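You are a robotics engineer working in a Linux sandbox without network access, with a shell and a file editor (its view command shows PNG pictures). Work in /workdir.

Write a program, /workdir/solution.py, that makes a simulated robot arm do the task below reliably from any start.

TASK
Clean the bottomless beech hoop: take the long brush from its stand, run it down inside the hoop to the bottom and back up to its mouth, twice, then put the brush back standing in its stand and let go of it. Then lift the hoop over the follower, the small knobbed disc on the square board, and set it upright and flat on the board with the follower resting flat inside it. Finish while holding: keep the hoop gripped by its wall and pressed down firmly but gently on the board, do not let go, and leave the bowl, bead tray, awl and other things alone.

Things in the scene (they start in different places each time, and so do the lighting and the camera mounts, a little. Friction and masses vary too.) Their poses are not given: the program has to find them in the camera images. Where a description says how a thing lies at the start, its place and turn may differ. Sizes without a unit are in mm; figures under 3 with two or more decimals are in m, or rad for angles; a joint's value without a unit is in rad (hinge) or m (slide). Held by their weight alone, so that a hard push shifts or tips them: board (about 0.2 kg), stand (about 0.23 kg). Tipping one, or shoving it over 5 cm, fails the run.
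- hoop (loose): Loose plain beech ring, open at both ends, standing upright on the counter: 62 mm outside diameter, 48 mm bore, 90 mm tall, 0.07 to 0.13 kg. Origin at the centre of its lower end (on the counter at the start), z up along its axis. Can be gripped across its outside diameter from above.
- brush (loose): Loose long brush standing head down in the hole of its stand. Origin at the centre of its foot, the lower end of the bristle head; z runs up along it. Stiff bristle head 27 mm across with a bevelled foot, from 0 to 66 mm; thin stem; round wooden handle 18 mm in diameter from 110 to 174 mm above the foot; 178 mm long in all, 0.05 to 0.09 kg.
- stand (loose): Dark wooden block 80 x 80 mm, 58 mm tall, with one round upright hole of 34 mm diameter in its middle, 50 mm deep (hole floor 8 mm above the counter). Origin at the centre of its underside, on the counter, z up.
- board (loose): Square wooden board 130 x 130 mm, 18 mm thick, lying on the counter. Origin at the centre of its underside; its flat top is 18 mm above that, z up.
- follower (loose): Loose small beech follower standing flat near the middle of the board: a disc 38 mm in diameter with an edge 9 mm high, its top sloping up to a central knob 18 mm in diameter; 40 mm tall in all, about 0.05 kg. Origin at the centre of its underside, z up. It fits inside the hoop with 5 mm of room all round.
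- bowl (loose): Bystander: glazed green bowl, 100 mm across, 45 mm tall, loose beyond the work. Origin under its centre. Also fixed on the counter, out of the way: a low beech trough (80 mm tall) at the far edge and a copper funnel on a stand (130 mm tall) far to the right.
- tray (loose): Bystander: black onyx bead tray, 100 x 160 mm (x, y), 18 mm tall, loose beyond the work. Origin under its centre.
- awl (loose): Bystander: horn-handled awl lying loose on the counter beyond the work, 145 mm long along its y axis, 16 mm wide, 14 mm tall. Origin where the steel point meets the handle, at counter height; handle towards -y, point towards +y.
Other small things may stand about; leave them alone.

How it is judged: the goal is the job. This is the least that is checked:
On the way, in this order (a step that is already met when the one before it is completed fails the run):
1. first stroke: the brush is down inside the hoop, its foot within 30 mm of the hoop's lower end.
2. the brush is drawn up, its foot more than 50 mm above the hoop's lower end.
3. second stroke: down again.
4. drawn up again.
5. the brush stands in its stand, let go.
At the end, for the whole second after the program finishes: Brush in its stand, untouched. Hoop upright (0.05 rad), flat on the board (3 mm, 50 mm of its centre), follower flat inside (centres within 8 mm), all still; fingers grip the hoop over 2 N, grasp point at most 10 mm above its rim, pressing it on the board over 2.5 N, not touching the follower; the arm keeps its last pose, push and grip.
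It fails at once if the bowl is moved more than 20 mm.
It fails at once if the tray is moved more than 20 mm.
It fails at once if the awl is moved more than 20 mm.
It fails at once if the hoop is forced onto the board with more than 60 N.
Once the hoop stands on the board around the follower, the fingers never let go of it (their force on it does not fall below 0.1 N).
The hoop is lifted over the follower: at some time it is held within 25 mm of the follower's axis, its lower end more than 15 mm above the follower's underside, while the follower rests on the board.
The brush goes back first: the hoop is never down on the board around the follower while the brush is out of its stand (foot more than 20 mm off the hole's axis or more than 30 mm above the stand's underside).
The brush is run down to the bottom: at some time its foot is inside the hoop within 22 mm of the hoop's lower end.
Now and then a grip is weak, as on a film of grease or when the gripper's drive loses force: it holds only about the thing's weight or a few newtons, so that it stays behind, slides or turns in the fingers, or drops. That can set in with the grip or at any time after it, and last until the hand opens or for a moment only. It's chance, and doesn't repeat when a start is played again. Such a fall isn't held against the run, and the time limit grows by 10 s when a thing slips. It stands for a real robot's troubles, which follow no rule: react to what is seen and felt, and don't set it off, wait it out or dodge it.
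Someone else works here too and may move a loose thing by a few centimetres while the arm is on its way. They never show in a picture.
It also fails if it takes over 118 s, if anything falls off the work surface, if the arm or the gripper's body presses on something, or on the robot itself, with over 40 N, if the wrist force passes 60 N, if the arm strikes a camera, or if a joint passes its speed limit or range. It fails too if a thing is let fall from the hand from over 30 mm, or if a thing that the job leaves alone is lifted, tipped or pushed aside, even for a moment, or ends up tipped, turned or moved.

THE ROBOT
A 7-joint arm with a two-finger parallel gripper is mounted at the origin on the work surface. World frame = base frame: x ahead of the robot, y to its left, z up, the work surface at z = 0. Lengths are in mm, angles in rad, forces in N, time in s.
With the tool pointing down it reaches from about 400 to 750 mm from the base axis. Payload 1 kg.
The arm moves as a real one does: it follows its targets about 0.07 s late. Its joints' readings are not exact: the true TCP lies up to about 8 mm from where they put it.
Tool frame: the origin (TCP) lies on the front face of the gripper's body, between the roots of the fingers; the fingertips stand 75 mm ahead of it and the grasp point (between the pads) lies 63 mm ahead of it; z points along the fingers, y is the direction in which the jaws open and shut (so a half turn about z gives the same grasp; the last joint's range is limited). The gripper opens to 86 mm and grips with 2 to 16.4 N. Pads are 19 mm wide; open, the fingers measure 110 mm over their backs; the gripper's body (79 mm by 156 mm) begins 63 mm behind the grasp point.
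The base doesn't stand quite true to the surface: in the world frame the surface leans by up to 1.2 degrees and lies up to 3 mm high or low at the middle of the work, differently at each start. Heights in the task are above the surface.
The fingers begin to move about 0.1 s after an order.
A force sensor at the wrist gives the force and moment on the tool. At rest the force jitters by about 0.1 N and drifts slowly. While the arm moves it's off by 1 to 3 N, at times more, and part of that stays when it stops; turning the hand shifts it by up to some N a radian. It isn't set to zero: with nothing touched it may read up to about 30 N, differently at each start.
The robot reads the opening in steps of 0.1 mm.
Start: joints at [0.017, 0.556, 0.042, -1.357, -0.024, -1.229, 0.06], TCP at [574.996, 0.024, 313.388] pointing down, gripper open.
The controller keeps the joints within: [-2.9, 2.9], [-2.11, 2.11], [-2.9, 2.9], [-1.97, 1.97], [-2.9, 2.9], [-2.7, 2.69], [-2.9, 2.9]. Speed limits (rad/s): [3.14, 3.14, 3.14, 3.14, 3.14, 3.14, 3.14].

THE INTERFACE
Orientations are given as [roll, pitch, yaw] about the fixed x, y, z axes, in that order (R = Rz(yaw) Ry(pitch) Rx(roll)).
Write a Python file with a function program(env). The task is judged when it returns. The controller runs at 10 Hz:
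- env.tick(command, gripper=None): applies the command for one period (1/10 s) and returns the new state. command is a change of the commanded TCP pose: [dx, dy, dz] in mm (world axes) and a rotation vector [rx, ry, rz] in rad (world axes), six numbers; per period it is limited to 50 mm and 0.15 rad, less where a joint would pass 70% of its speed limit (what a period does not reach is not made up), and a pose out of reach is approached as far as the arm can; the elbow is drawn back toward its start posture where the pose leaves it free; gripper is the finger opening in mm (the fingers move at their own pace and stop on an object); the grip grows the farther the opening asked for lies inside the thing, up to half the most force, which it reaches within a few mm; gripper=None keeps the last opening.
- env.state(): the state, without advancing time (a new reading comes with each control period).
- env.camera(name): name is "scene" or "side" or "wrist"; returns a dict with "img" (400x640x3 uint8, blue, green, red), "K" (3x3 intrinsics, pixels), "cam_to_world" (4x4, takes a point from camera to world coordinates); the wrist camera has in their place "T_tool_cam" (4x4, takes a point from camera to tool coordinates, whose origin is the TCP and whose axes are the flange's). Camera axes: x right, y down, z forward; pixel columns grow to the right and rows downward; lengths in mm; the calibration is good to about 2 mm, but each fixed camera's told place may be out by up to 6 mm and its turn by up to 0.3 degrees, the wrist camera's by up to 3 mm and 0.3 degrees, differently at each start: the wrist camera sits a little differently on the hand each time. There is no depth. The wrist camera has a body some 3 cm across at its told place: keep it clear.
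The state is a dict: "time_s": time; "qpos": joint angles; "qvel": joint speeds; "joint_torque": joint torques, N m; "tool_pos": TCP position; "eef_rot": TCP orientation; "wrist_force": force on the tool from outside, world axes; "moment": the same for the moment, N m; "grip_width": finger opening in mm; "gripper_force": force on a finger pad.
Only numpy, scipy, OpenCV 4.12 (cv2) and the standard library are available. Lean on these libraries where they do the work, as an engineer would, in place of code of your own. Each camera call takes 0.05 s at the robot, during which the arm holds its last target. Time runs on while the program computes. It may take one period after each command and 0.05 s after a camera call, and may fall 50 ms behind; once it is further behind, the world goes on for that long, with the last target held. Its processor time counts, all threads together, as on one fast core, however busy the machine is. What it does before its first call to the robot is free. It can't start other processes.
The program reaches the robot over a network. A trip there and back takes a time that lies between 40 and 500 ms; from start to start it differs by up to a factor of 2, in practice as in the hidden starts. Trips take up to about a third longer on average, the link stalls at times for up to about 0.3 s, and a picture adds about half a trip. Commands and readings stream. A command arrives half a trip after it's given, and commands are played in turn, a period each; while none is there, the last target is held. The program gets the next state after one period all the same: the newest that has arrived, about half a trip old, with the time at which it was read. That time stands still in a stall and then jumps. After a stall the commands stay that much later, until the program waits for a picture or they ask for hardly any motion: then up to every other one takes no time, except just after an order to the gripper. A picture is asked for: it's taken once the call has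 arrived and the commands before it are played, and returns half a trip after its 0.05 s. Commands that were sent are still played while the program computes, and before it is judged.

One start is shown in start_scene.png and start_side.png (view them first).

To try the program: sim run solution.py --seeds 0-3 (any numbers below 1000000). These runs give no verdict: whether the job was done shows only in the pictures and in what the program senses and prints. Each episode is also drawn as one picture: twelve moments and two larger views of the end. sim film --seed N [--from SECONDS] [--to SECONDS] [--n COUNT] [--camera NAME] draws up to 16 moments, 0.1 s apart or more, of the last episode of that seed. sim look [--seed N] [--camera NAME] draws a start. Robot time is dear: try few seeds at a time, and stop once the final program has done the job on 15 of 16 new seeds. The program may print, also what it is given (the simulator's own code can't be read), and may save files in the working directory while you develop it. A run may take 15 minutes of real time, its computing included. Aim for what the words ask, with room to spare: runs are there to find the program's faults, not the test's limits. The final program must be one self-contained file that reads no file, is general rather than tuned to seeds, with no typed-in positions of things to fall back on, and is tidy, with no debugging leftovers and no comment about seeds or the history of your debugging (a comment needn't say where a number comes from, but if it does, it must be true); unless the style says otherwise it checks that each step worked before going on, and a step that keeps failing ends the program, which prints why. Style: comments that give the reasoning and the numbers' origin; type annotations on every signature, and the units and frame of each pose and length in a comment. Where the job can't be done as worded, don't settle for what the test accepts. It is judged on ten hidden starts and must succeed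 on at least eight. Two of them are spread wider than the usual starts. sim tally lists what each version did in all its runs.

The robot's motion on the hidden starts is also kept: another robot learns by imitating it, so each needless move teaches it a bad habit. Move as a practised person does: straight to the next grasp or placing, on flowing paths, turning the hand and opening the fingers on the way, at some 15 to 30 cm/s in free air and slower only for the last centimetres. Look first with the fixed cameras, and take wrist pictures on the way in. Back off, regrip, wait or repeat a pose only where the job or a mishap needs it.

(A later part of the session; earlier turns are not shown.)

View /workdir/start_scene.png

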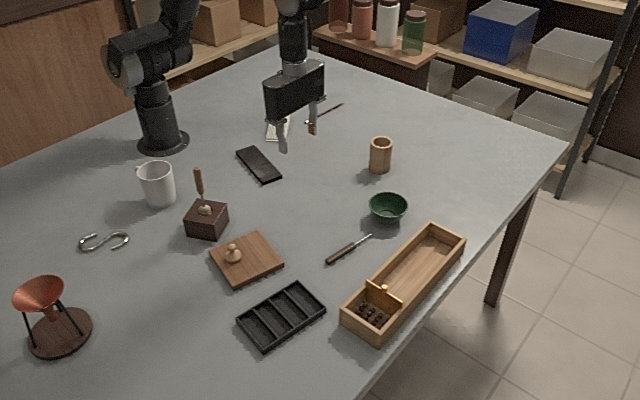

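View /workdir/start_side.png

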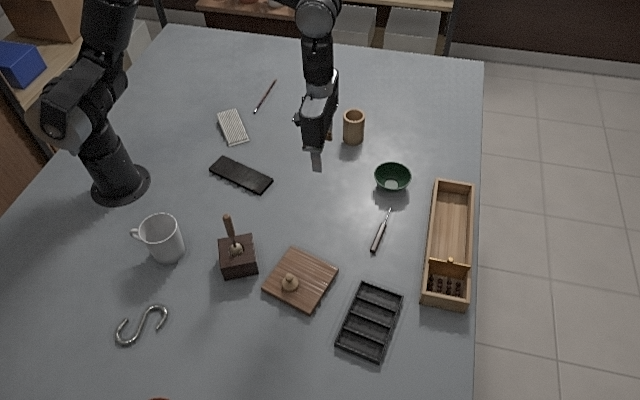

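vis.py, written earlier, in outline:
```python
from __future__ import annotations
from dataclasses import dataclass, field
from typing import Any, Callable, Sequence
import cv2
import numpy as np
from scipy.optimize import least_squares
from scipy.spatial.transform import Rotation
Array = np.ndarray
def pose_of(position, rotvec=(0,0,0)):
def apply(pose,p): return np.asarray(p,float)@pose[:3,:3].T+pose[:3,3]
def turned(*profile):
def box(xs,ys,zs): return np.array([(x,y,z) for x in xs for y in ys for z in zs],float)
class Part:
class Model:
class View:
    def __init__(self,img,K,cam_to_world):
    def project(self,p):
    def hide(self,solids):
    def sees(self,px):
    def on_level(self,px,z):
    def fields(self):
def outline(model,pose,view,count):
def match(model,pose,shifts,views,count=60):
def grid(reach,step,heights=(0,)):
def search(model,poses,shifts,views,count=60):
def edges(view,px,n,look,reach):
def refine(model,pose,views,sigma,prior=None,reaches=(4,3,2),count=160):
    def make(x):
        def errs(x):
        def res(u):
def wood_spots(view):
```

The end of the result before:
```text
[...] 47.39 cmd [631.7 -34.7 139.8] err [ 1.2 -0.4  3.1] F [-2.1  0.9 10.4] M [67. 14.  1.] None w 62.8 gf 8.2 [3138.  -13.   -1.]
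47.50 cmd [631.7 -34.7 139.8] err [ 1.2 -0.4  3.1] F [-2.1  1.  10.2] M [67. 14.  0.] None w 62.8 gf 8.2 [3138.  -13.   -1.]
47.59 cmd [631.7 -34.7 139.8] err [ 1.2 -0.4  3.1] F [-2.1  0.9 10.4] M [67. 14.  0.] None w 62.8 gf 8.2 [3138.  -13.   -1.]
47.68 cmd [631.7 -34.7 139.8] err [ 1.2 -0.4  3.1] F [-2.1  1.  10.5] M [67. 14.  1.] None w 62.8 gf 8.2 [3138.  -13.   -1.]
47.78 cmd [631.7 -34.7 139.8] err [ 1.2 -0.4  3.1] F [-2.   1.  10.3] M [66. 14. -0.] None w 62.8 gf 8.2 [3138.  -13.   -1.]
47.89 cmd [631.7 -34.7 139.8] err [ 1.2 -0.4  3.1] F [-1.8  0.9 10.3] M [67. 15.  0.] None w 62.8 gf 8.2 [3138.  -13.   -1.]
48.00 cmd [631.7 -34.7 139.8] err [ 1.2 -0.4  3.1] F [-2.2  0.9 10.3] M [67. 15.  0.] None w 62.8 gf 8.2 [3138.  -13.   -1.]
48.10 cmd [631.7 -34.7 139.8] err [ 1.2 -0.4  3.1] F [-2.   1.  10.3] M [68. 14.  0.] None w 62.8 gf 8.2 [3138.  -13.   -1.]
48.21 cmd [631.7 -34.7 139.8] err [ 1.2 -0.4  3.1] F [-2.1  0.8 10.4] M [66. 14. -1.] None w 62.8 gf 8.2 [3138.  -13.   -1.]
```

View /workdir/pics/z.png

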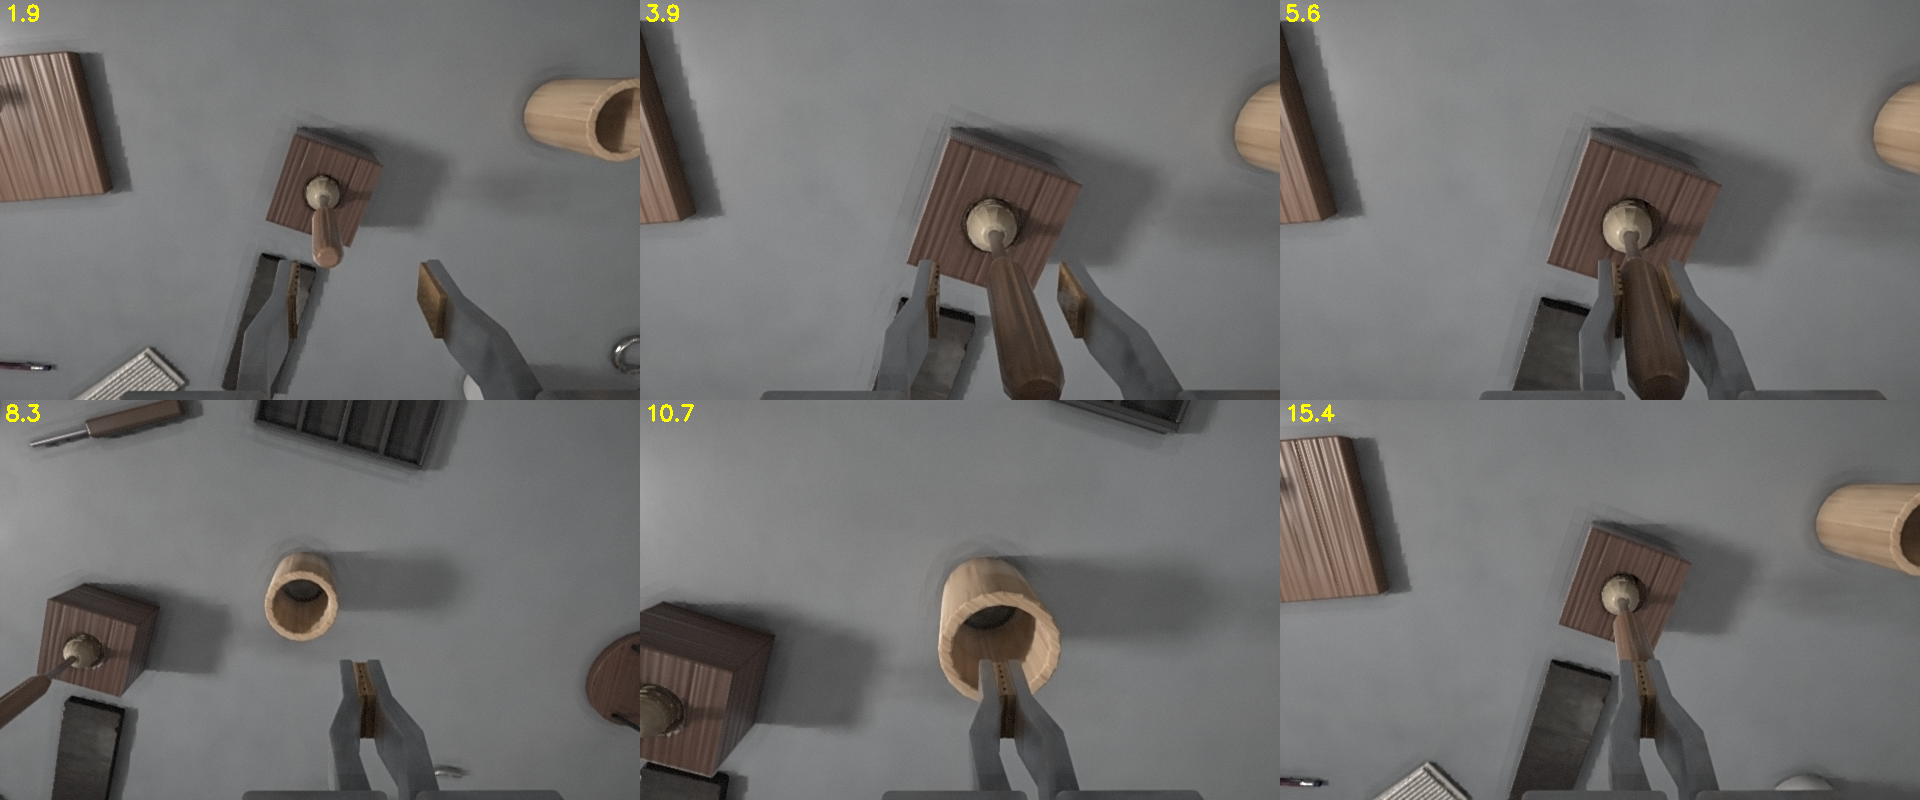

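```bash
cd /workdir; cat > t2.py <<'E'
from vis import *
import pickle,time
np.set_printoptions(suppress=True,precision=3)
def W(run,i):
    d=pickle.load(open(f'd/{run}.pkl','rb')); n,c,st,k=[p for p in d['pics'] if p[0]=='wrist'][i]
    T=pose_of(st['tool_pos'],Rotation.from_euler('xyz',st['eef_rot']).as_rotvec())
    return View(c['img'],c['K'],T@c['T_tool_cam']),T
def crop(v,items,c,w=120,S=4):
    im=cv2.resize(v.img,None,fx=S,fy=S,interpolation=cv2.INTER_CUBIC); im=cv2.convertScaleAbs(im,alpha=1.4)
    for m,T in items: draw(im,v,m,T,S)
    return cv2.getRectSubPix(im,(w*S,w*S),tuple(map(float,np.array(c)*S)))
if __name__=='__main__':
  rows=[]
  for run in('a0','a1','a2'):
    row=[]
    for i in(3,5):
        v,T=W(run,i); B0=T@pose_of((0,0,193),(np.pi,0,0))
        sc,B=search(BRUSH,[B0],grid(6,1.5,(-4,0,4)),[v]); B,q,_=refine(BRUSH,B,[v],[4,4,10,.05,.05,1e-3],reaches=(6,4,2,2))
        L=np.linalg.inv(T)@B; print(run,'%.2f %.2f'%(sc,q),L[:3,3],L[:3,2],apply(L,[0,0,130]))
        row.append(crop(v,[(BRUSH,B)],(350,240) if i==3 else (365,330),120))
    v,T=W(run,10); p=T[:3,3]*[1,1,0]+[0,0,10]
    sc,F=search(FOLLOWER,[pose_of(p)],grid(90,2,(-8,0,8)),[v]); F,q,_=refine(FOLLOWER,F,[v],[10,10,5,.001,.001,.001]); print(sc,q,F[:3,3])
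    row.append(crop(v,[(FOLLOWER,F)],v.project(F[:3,3]),80,6))
    v,T=W(run,3 if run=='a0' else 5); 
    if run=='a0': row.append(crop(v,[],(25,95),80,6))
    else:
        d=pickle.load(open(f'd/s{1 if run=="a1" else 5}.pkl','rb')); c=d['scene']; v=View(c['img'],c['K'],c['cam_to_world']); row.append(crop(v,[],(318,200) if run=='a1' else (267,177),60,8))
    rows.append(np.hstack(row))
  cv2.imwrite('pics/z.png',np.vstack(rows))
E
python3 t2.py
```

View /workdir/pics/z.png

```text
a0 0.41 0.55 [ -4.843  -0.709 196.034] [ 0.006  0.008 -1.   ] [-4.045  0.333 66.04 ]
a0 0.39 0.60 [ -4.902  -1.382 195.64 ] [ 0.01   0.012 -1.   ] [-3.587  0.158 65.656]
0.7093059193004262 0.7713766098022461 [629.491 -32.919   5.171]
a1 0.48 0.59 [ -3.995  -0.94  196.879] [ 0.007 -0.014 -1.   ] [-3.11  -2.76  66.895]
a1 0.52 0.56 [ -3.804  -0.824 197.365] [ 0.003 -0.015 -1.   ] [-3.356 -2.732 67.38 ]
0.7936492919921875 0.8285015821456909 [585.478 251.624   9.965]
a2 0.45 0.56 [ -1.827   1.501 190.121] [ 0.009 -0.015 -1.   ] [-0.606 -0.49  60.142]
a2 0.47 0.64 [ -1.882   1.003 190.818] [ 0.006 -0.012 -1.   ] [-1.105 -0.533 60.83 ]
0.5090452020818537 0.6450706720352173 [ 608.713 -261.177    2.632]
```

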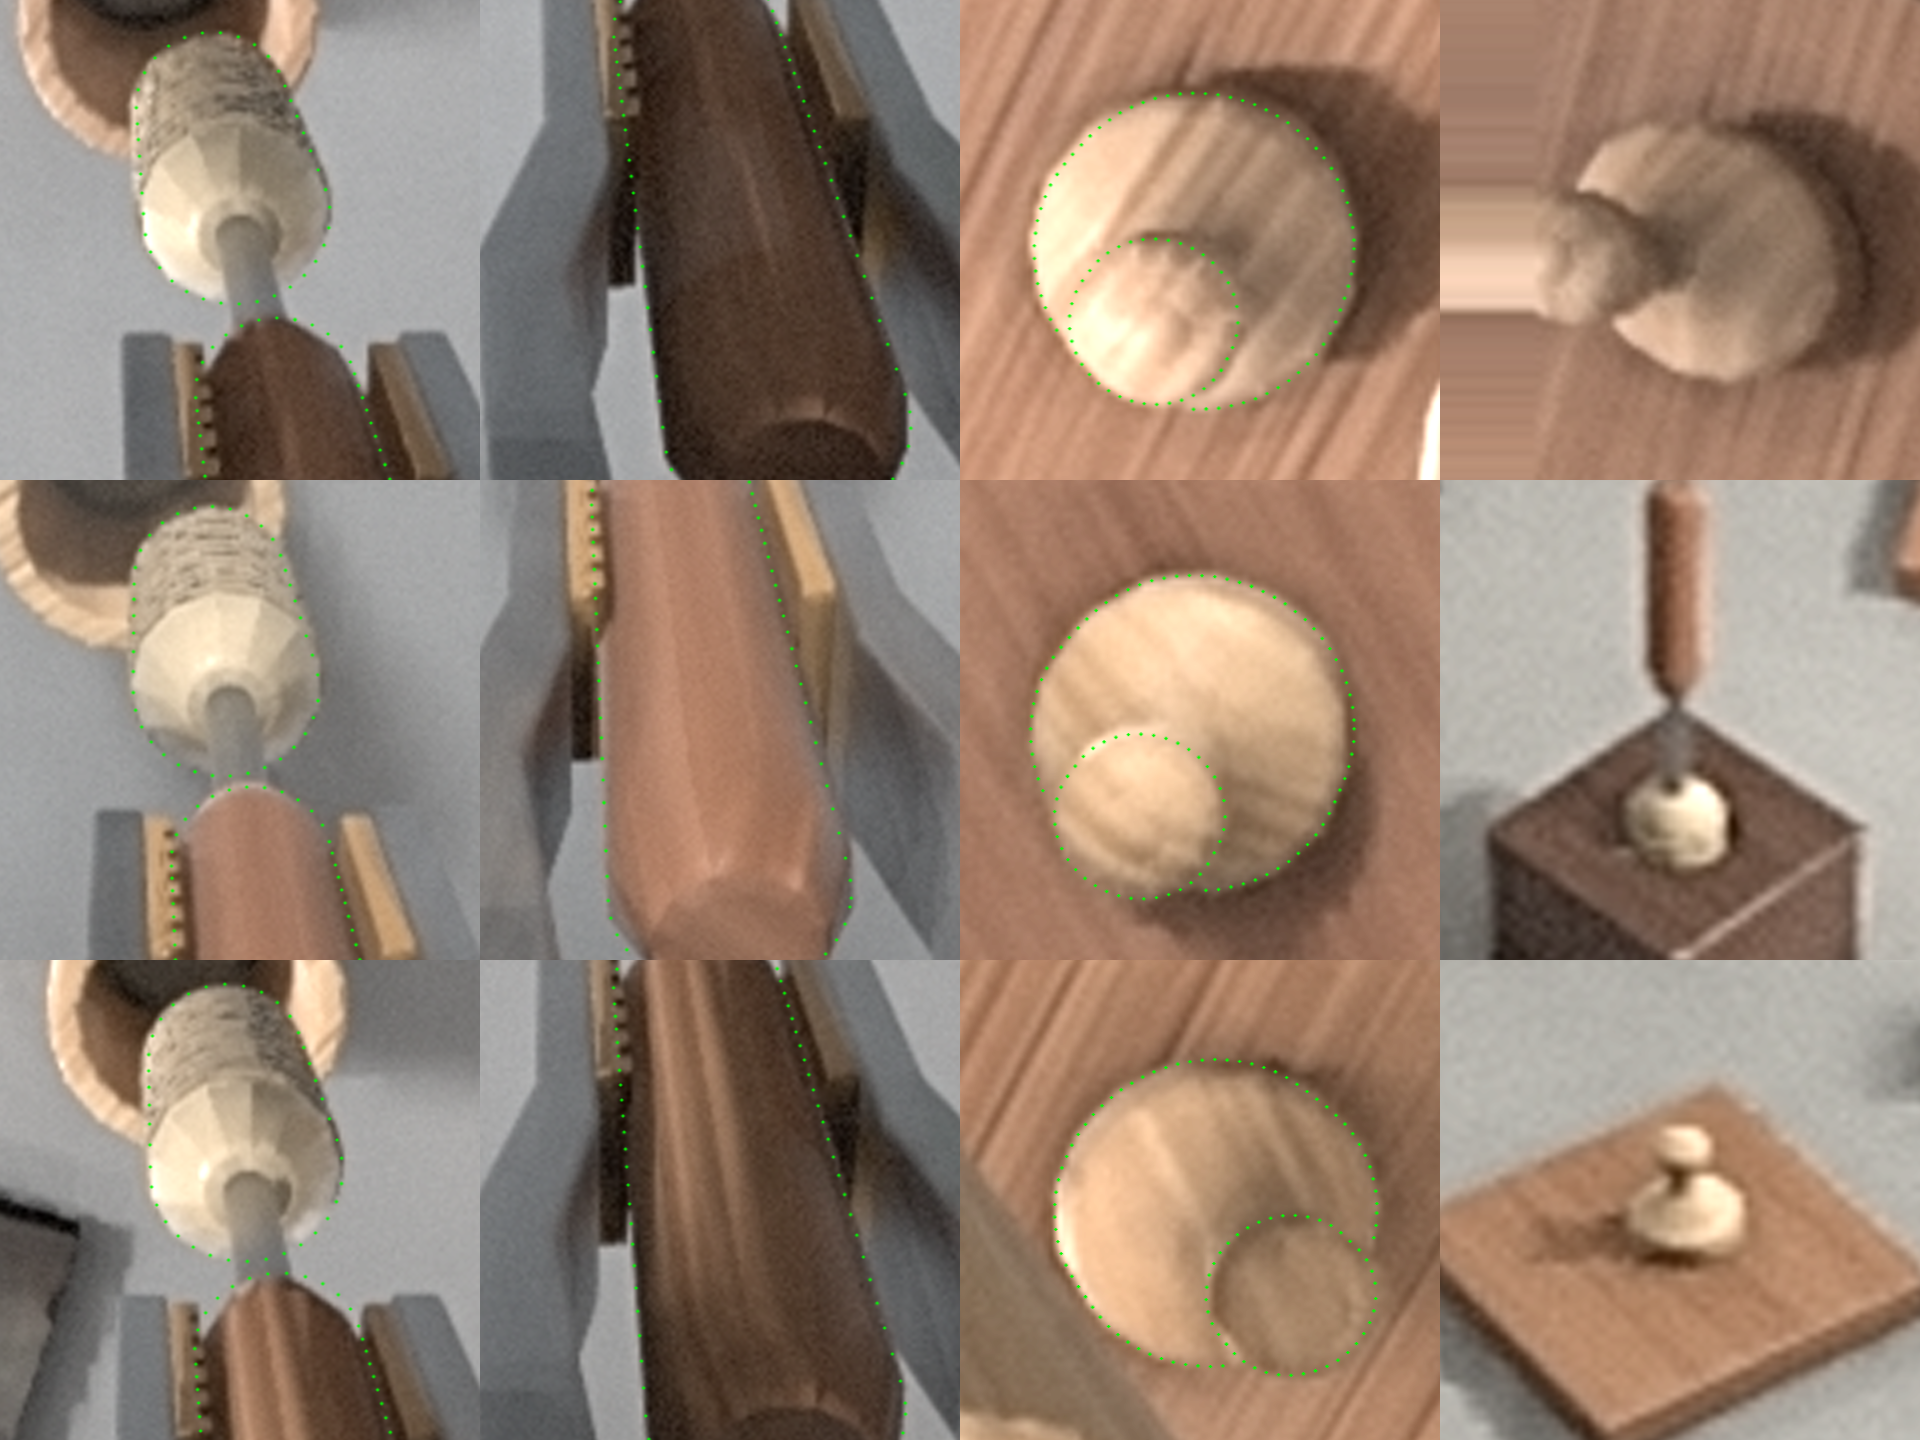

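```bash
cd /workdir; cat > t3.py <<'E'
from t2 import *
HEAD=turned((10,0),(13.2,5),(13.2,57),(4.5,66)); HANDLE=turned((3.5,101),(8.8,110),(8.8,174),(6,178))
BRUSH=Model('brush',[Part(HEAD,PLAIN),Part(turned((3,66),(3,101)),PLAIN),Part(HANDLE,WARM),Part(turned((6,178)),PLAIN,False)],130)
STAND.parts.append(Part(turned((17,58)),PLAIN,False))
def fingers(T,w):
    return [apply(T,np.r_[box((-10,10),(s*w/2,s*(w/2+8)),(50,76)),box((-12,12),(s*(w/2+3),s*(w/2+15)),(0,30))]) for s in(-1,1)]+[apply(T,box((-30,30),(-78,78),(-20,0)))]
rows=[]
for run in('a0','a1','a2','a3'):
    d=pickle.load(open(f'd/{run}.pkl','rb')); ws=[p[2]['grip_width'] for p in d['pics'] if p[0]=='wrist']
    row=[]
    for i in(0,1,2,5):
        v,T=W(run,i); p=T[:3,3]*[1,1,0]
        if i==0: sc,S=search(STAND,[pose_of(p,(0,0,a)) for a in np.arange(12)*np.pi/24],grid(20,2,(-12,0,12)),[v]); S0=S
        v.hide(fingers(T,ws[i]))
        B0=pose_of(S[:3,3]+[0,0,8]) if (i<5 or run=='a3') else T@pose_of((0,0,193),(np.pi,0,0))
        sc,B=search(BRUSH,[B0],grid(6,1.5,(-4,0,4)),[v]); B,qb,_=refine(BRUSH,B,[v],[4,4,10,.05,.05,1e-3],reaches=(6,4,2,2))
        v.hide(fingers(T,ws[i])+[apply(B,p.points) for p in BRUSH.parts])
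        S,q,vis=refine(STAND,S0,[v],[20,20,20,.005,.005,.3],reaches=(6,4,2,2)); S0=pose_of(S[:3,3],(0,0,np.arctan2(S[1,0],S[0,0])))
        print(run,i,'stand q%.2f'%q,apply(S,[0,0,58]).round(1),S[:2,2],'brush q%.2f'%qb,apply(B,[0,0,50]).round(1),B[:2,2],'tool',apply(np.linalg.inv(T)@B,[0,0,130]).round(1))
        if i!=1: row.append(crop(v,[(STAND,S),(BRUSH,B)],v.project(apply(S,[0,0,58])),160,3))
    if run!='a3':
        v,T=W(run,10); v.hide(fingers(T,62)+[apply(T,turned((33,43),(33,135)))])
        sc,B=search(BOARD,[pose_of(T[:3,3]*[1,1,0],(0,0,a)) for a in np.arange(24)*np.pi/48],grid(120,3,(-12,0)),[v]); B,q,vis=refine(BOARD,B,[v],[20,20,20,.005,.005,.3],reaches=(6,4,2,2)); print('board',sc,q,vis,B[:3,3],B[:2,2])
        row.append(crop(v,[(BOARD,B)],v.project(B[:3,3]),240,2))
        for i in(3,4,7,8,9,10,12):
            v,T=W(run,i); v.hide(fingers(T,ws[i])+([apply(T@pose_of((-3,0,195),(np.pi,0,0)),p.points) for p in BRUSH.parts] if i<5 else []))
            sc,H=search(HOOP,[pose_of(T[:3,3]*[1,1,0] if i<9 else apply(T,[0,0,133]))],grid(20,2,(-16,-8,0,8)),[v]); H,q,vis=refine(HOOP,H,[v],[20,20,20,.015,.015,.001],reaches=(6,4,2,2))
            print('  hoop',i,'%.2f %.2f'%(sc,q),H[:3,3].round(1),H[:2,2],'tool',(np.linalg.inv(T)@H)[:3,3].round(1),(np.linalg.inv(T)@H)[:2,2])
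    else: row.append(row[0]*0)
    rows.append(np.hstack(row))
cv2.imwrite('pics/z.png',np.vstack(rows))
E
python3 t3.py
```

View /workdir/pics/z.png

```text
a0 0 stand q0.99 [521.6 313.4  59. ] [ 0.007 -0.001] brush q0.65 [518.2 312.4  58.6] [ 0.034 -0.005] tool [  2.3  12.1 159.9]
a0 1 stand q0.92 [522.  311.6  59.4] [ 0.011 -0.   ] brush q0.66 [522.6 312.2  64.5] [ 0.007 -0.022] tool [-1.2  0.4 56.8]
a0 2 stand q0.93 [522.4 312.3  59.5] [0.01  0.001] brush q0.69 [526.2 314.5  72.3] [ 0.004 -0.006] tool [ 2.9 -1.2 49.9]
a0 5 stand q0.97 [521.3 312.9  59.5] [0.007 0.001] brush q0.83 [523.8 313.8 137.5] [ 0.003 -0.01 ] tool [-0.3 -0.4 56.6]
board 0.6731052398681641 0.8612943887710571 0.7843137254901961 [626.091 -15.904  -2.183] [ 0.001 -0.004]
  hoop 3 0.67 0.86 [ 565.4 -302.9  -14.2] [ 0.001 -0.019] tool [ -2.7  -9.5 327.6] [0.01  0.021]
  hoop 4 0.59 0.87 [ 564.2 -306.    -9.3] [ 0.006 -0.021] tool [ -2.8   0.8 196.4] [0.013 0.023]
  hoop 7 0.83 0.83 [ 564.2 -305.2   -9.4] [ 0.006 -0.022] tool [ -2.9   1.1 214.4] [0.015 0.025]
  hoop 8 0.61 0.77 [ 564.4 -306.5   -6.6] [ 0.011 -0.021] tool [  0.4  -0.6 128.5] [0.017 0.022]
  hoop 9 0.64 0.80 [ 565.4 -306.2   -5.5] [ 0.008 -0.023] tool [ -0.5  -1.7 129.2] [0.018 0.026]
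  hoop 10 0.53 0.87 [625.7 -97.7  79.8] [ 0.003 -0.013] tool [ -1.2  -0.4 131.7] [0.014 0.016]
  hoop 12 0.35 0.66 [634.5 -35.2  10.6] [-0.01  -0.011] tool [ -0.2  -0.3 132.4] [0.003 0.014]
a1 0 stand q0.79 [618.4 -14.9  54. ] [ 0.006 -0.   ] brush q0.66 [616.1 -15.4  54.5] [ 0.059 -0.006] tool [ -0.9 -14.8 161.4]
a1 1 stand q0.66 [618.8 -16.4  52.9] [ 0.008 -0.003] brush q0.71 [620.9 -16.5  58.7] [ 0.013 -0.009] tool [ 1.2  1.5 56.2]
a1 2 stand q0.73 [618.8 -16.3  52.9] [ 0.007 -0.003] brush q0.66 [622.3 -13.2  62.1] [0.021 0.035] tool [ 3.3 -5.2 52.9]
a1 5 stand q0.78 [618.4 -15.3  53.5] [ 0.008 -0.002] brush q0.74 [622.4 -13.5 133.6] [0.022 0.032] tool [ 2.8 -4.8 54.4]
board 0.8954134623209635 0.8405796885490417 0.69 [588.385 253.29   -6.068] [ 0.008 -0.001]
  hoop 3 0.71 0.87 [ 591.4 -277.5  -12.2] [ 0.023 -0.012] tool [ -4.9 -15.1 326.2] [0.025 0.014]
  hoop 4 0.58 0.78 [ 590.  -280.1   -8.9] [ 0.028 -0.008] tool [ -2.4   1.  196.4] [0.028 0.009]
  hoop 7 0.79 0.83 [ 590.2 -280.4   -8.6] [ 0.026 -0.008] tool [ -2.7   1.8 214.5] [0.028 0.01 ]
  hoop 8 0.68 0.83 [ 590.2 -281.    -6.1] [ 0.029 -0.01 ] tool [ -1.3   1.2 129.2] [0.028 0.013]
  hoop 9 0.60 0.81 [ 590.3 -277.9   -5.9] [ 0.028 -0.002] tool [ -0.5  -3.4 129.1] [0.028 0.005]
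  hoop 10 0.10 0.28 [580.2 194.5  68.2] [-0.007  0.002] tool [-15.  -21.3 144.4] [-0.004 -0.   ]
  hoop 12 0.20 0.39 [605.1 232.5 -12.4] [0.01  0.001] tool [ 19.3  18.3 146. ] [0.011 0.001]
a2 0 stand q0.90 [517.3 371.3  53.6] [0.007 0.003] brush q0.68 [514.3 369.9  57.3] [ 0.052 -0.004] tool [ -4.7   5.8 161.3]
a2 1 stand q0.73 [518.3 370.2  55.7] [0.006 0.004] brush q0.69 [520.4 370.3  61. ] [ 0.001 -0.018] tool [ 1.3  4.5 53.2]
a2 2 stand q0.76 [519.4 370.3  57.4] [0.009 0.   ] brush q0.71 [522.3 373.9  66.1] [0.005 0.008] tool [ 3.9 -1.1 48.4]
a2 5 stand q0.88 [517.3 370.7  54.5] [0.006 0.004] brush q0.83 [520.8 373.8 133.1] [-0.009  0.013] tool [ 0.6 -1.1 52.8]
board 0.4378350575764974 0.9767441749572754 0.43 [ 581.033 -264.888  -16.635] [-0.     0.001]
  hoop 3 0.68 0.91 [463.4  27.1 -12.6] [ 0.004 -0.014] tool [ -9.6  -2.6 327. ] [0.015 0.015]
  hoop 4 0.57 0.80 [463.2  25.6 -10.6] [ 0.004 -0.012] tool [ -1.5  -1.  197.5] [0.012 0.015]
  hoop 7 0.82 0.82 [463.7  25.6  -9.8] [ 0.002 -0.01 ] tool [ -2.5   0.2 217.1] [0.015 0.013]
  hoop 8 0.64 0.76 [463.7  25.3  -7.6] [ 0.003 -0.011] tool [ -0.3  -0.7 128.4] [0.011 0.013]
  hoop 9 0.57 0.80 [463.6  26.5  -5.2] [ 0.015 -0.012] tool [ -0.1  -1.8 126.2] [0.023 0.014]
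  hoop 10 0.47 0.63 [ 623.  -186.6   84.3] [ 0.009 -0.014] tool [ -0.2  -1.8 127.2] [0.019 0.014]
  hoop 12 0.36 0.50 [ 610.4 -263.3    4.3] [-0.009 -0.003] tool [  0.1  -0.7 129.8] [0.003 0.007]
a3 0 stand q0.83 [483.2  46.5  49.8] [ 0.002 -0.001] brush q0.65 [479.9  46.4  49.2] [ 0.019 -0.007] tool [-12.9 -13.5 169.3]
a3 1 stand q0.74 [482.7  45.3  49.1] [0.008 0.012] brush q0.53 [484.4  46.1  54.8] [-0.017 -0.015] tool [ 0.4  2.4 56.3]
a3 2 stand q0.76 [482.5  45.   49. ] [0.01  0.005] brush q0.64 [486.9  49.3  61.1] [0.002 0.004] tool [ 4.1 -2.3 50.7]
a3 5 stand q0.80 [481.2  45.5  46.6] [ 0.001 -0.001] brush q0.55 [480.8  48.   51.3] [-0.003 -0.007] tool [ -4.   -0.1 132.8]
```

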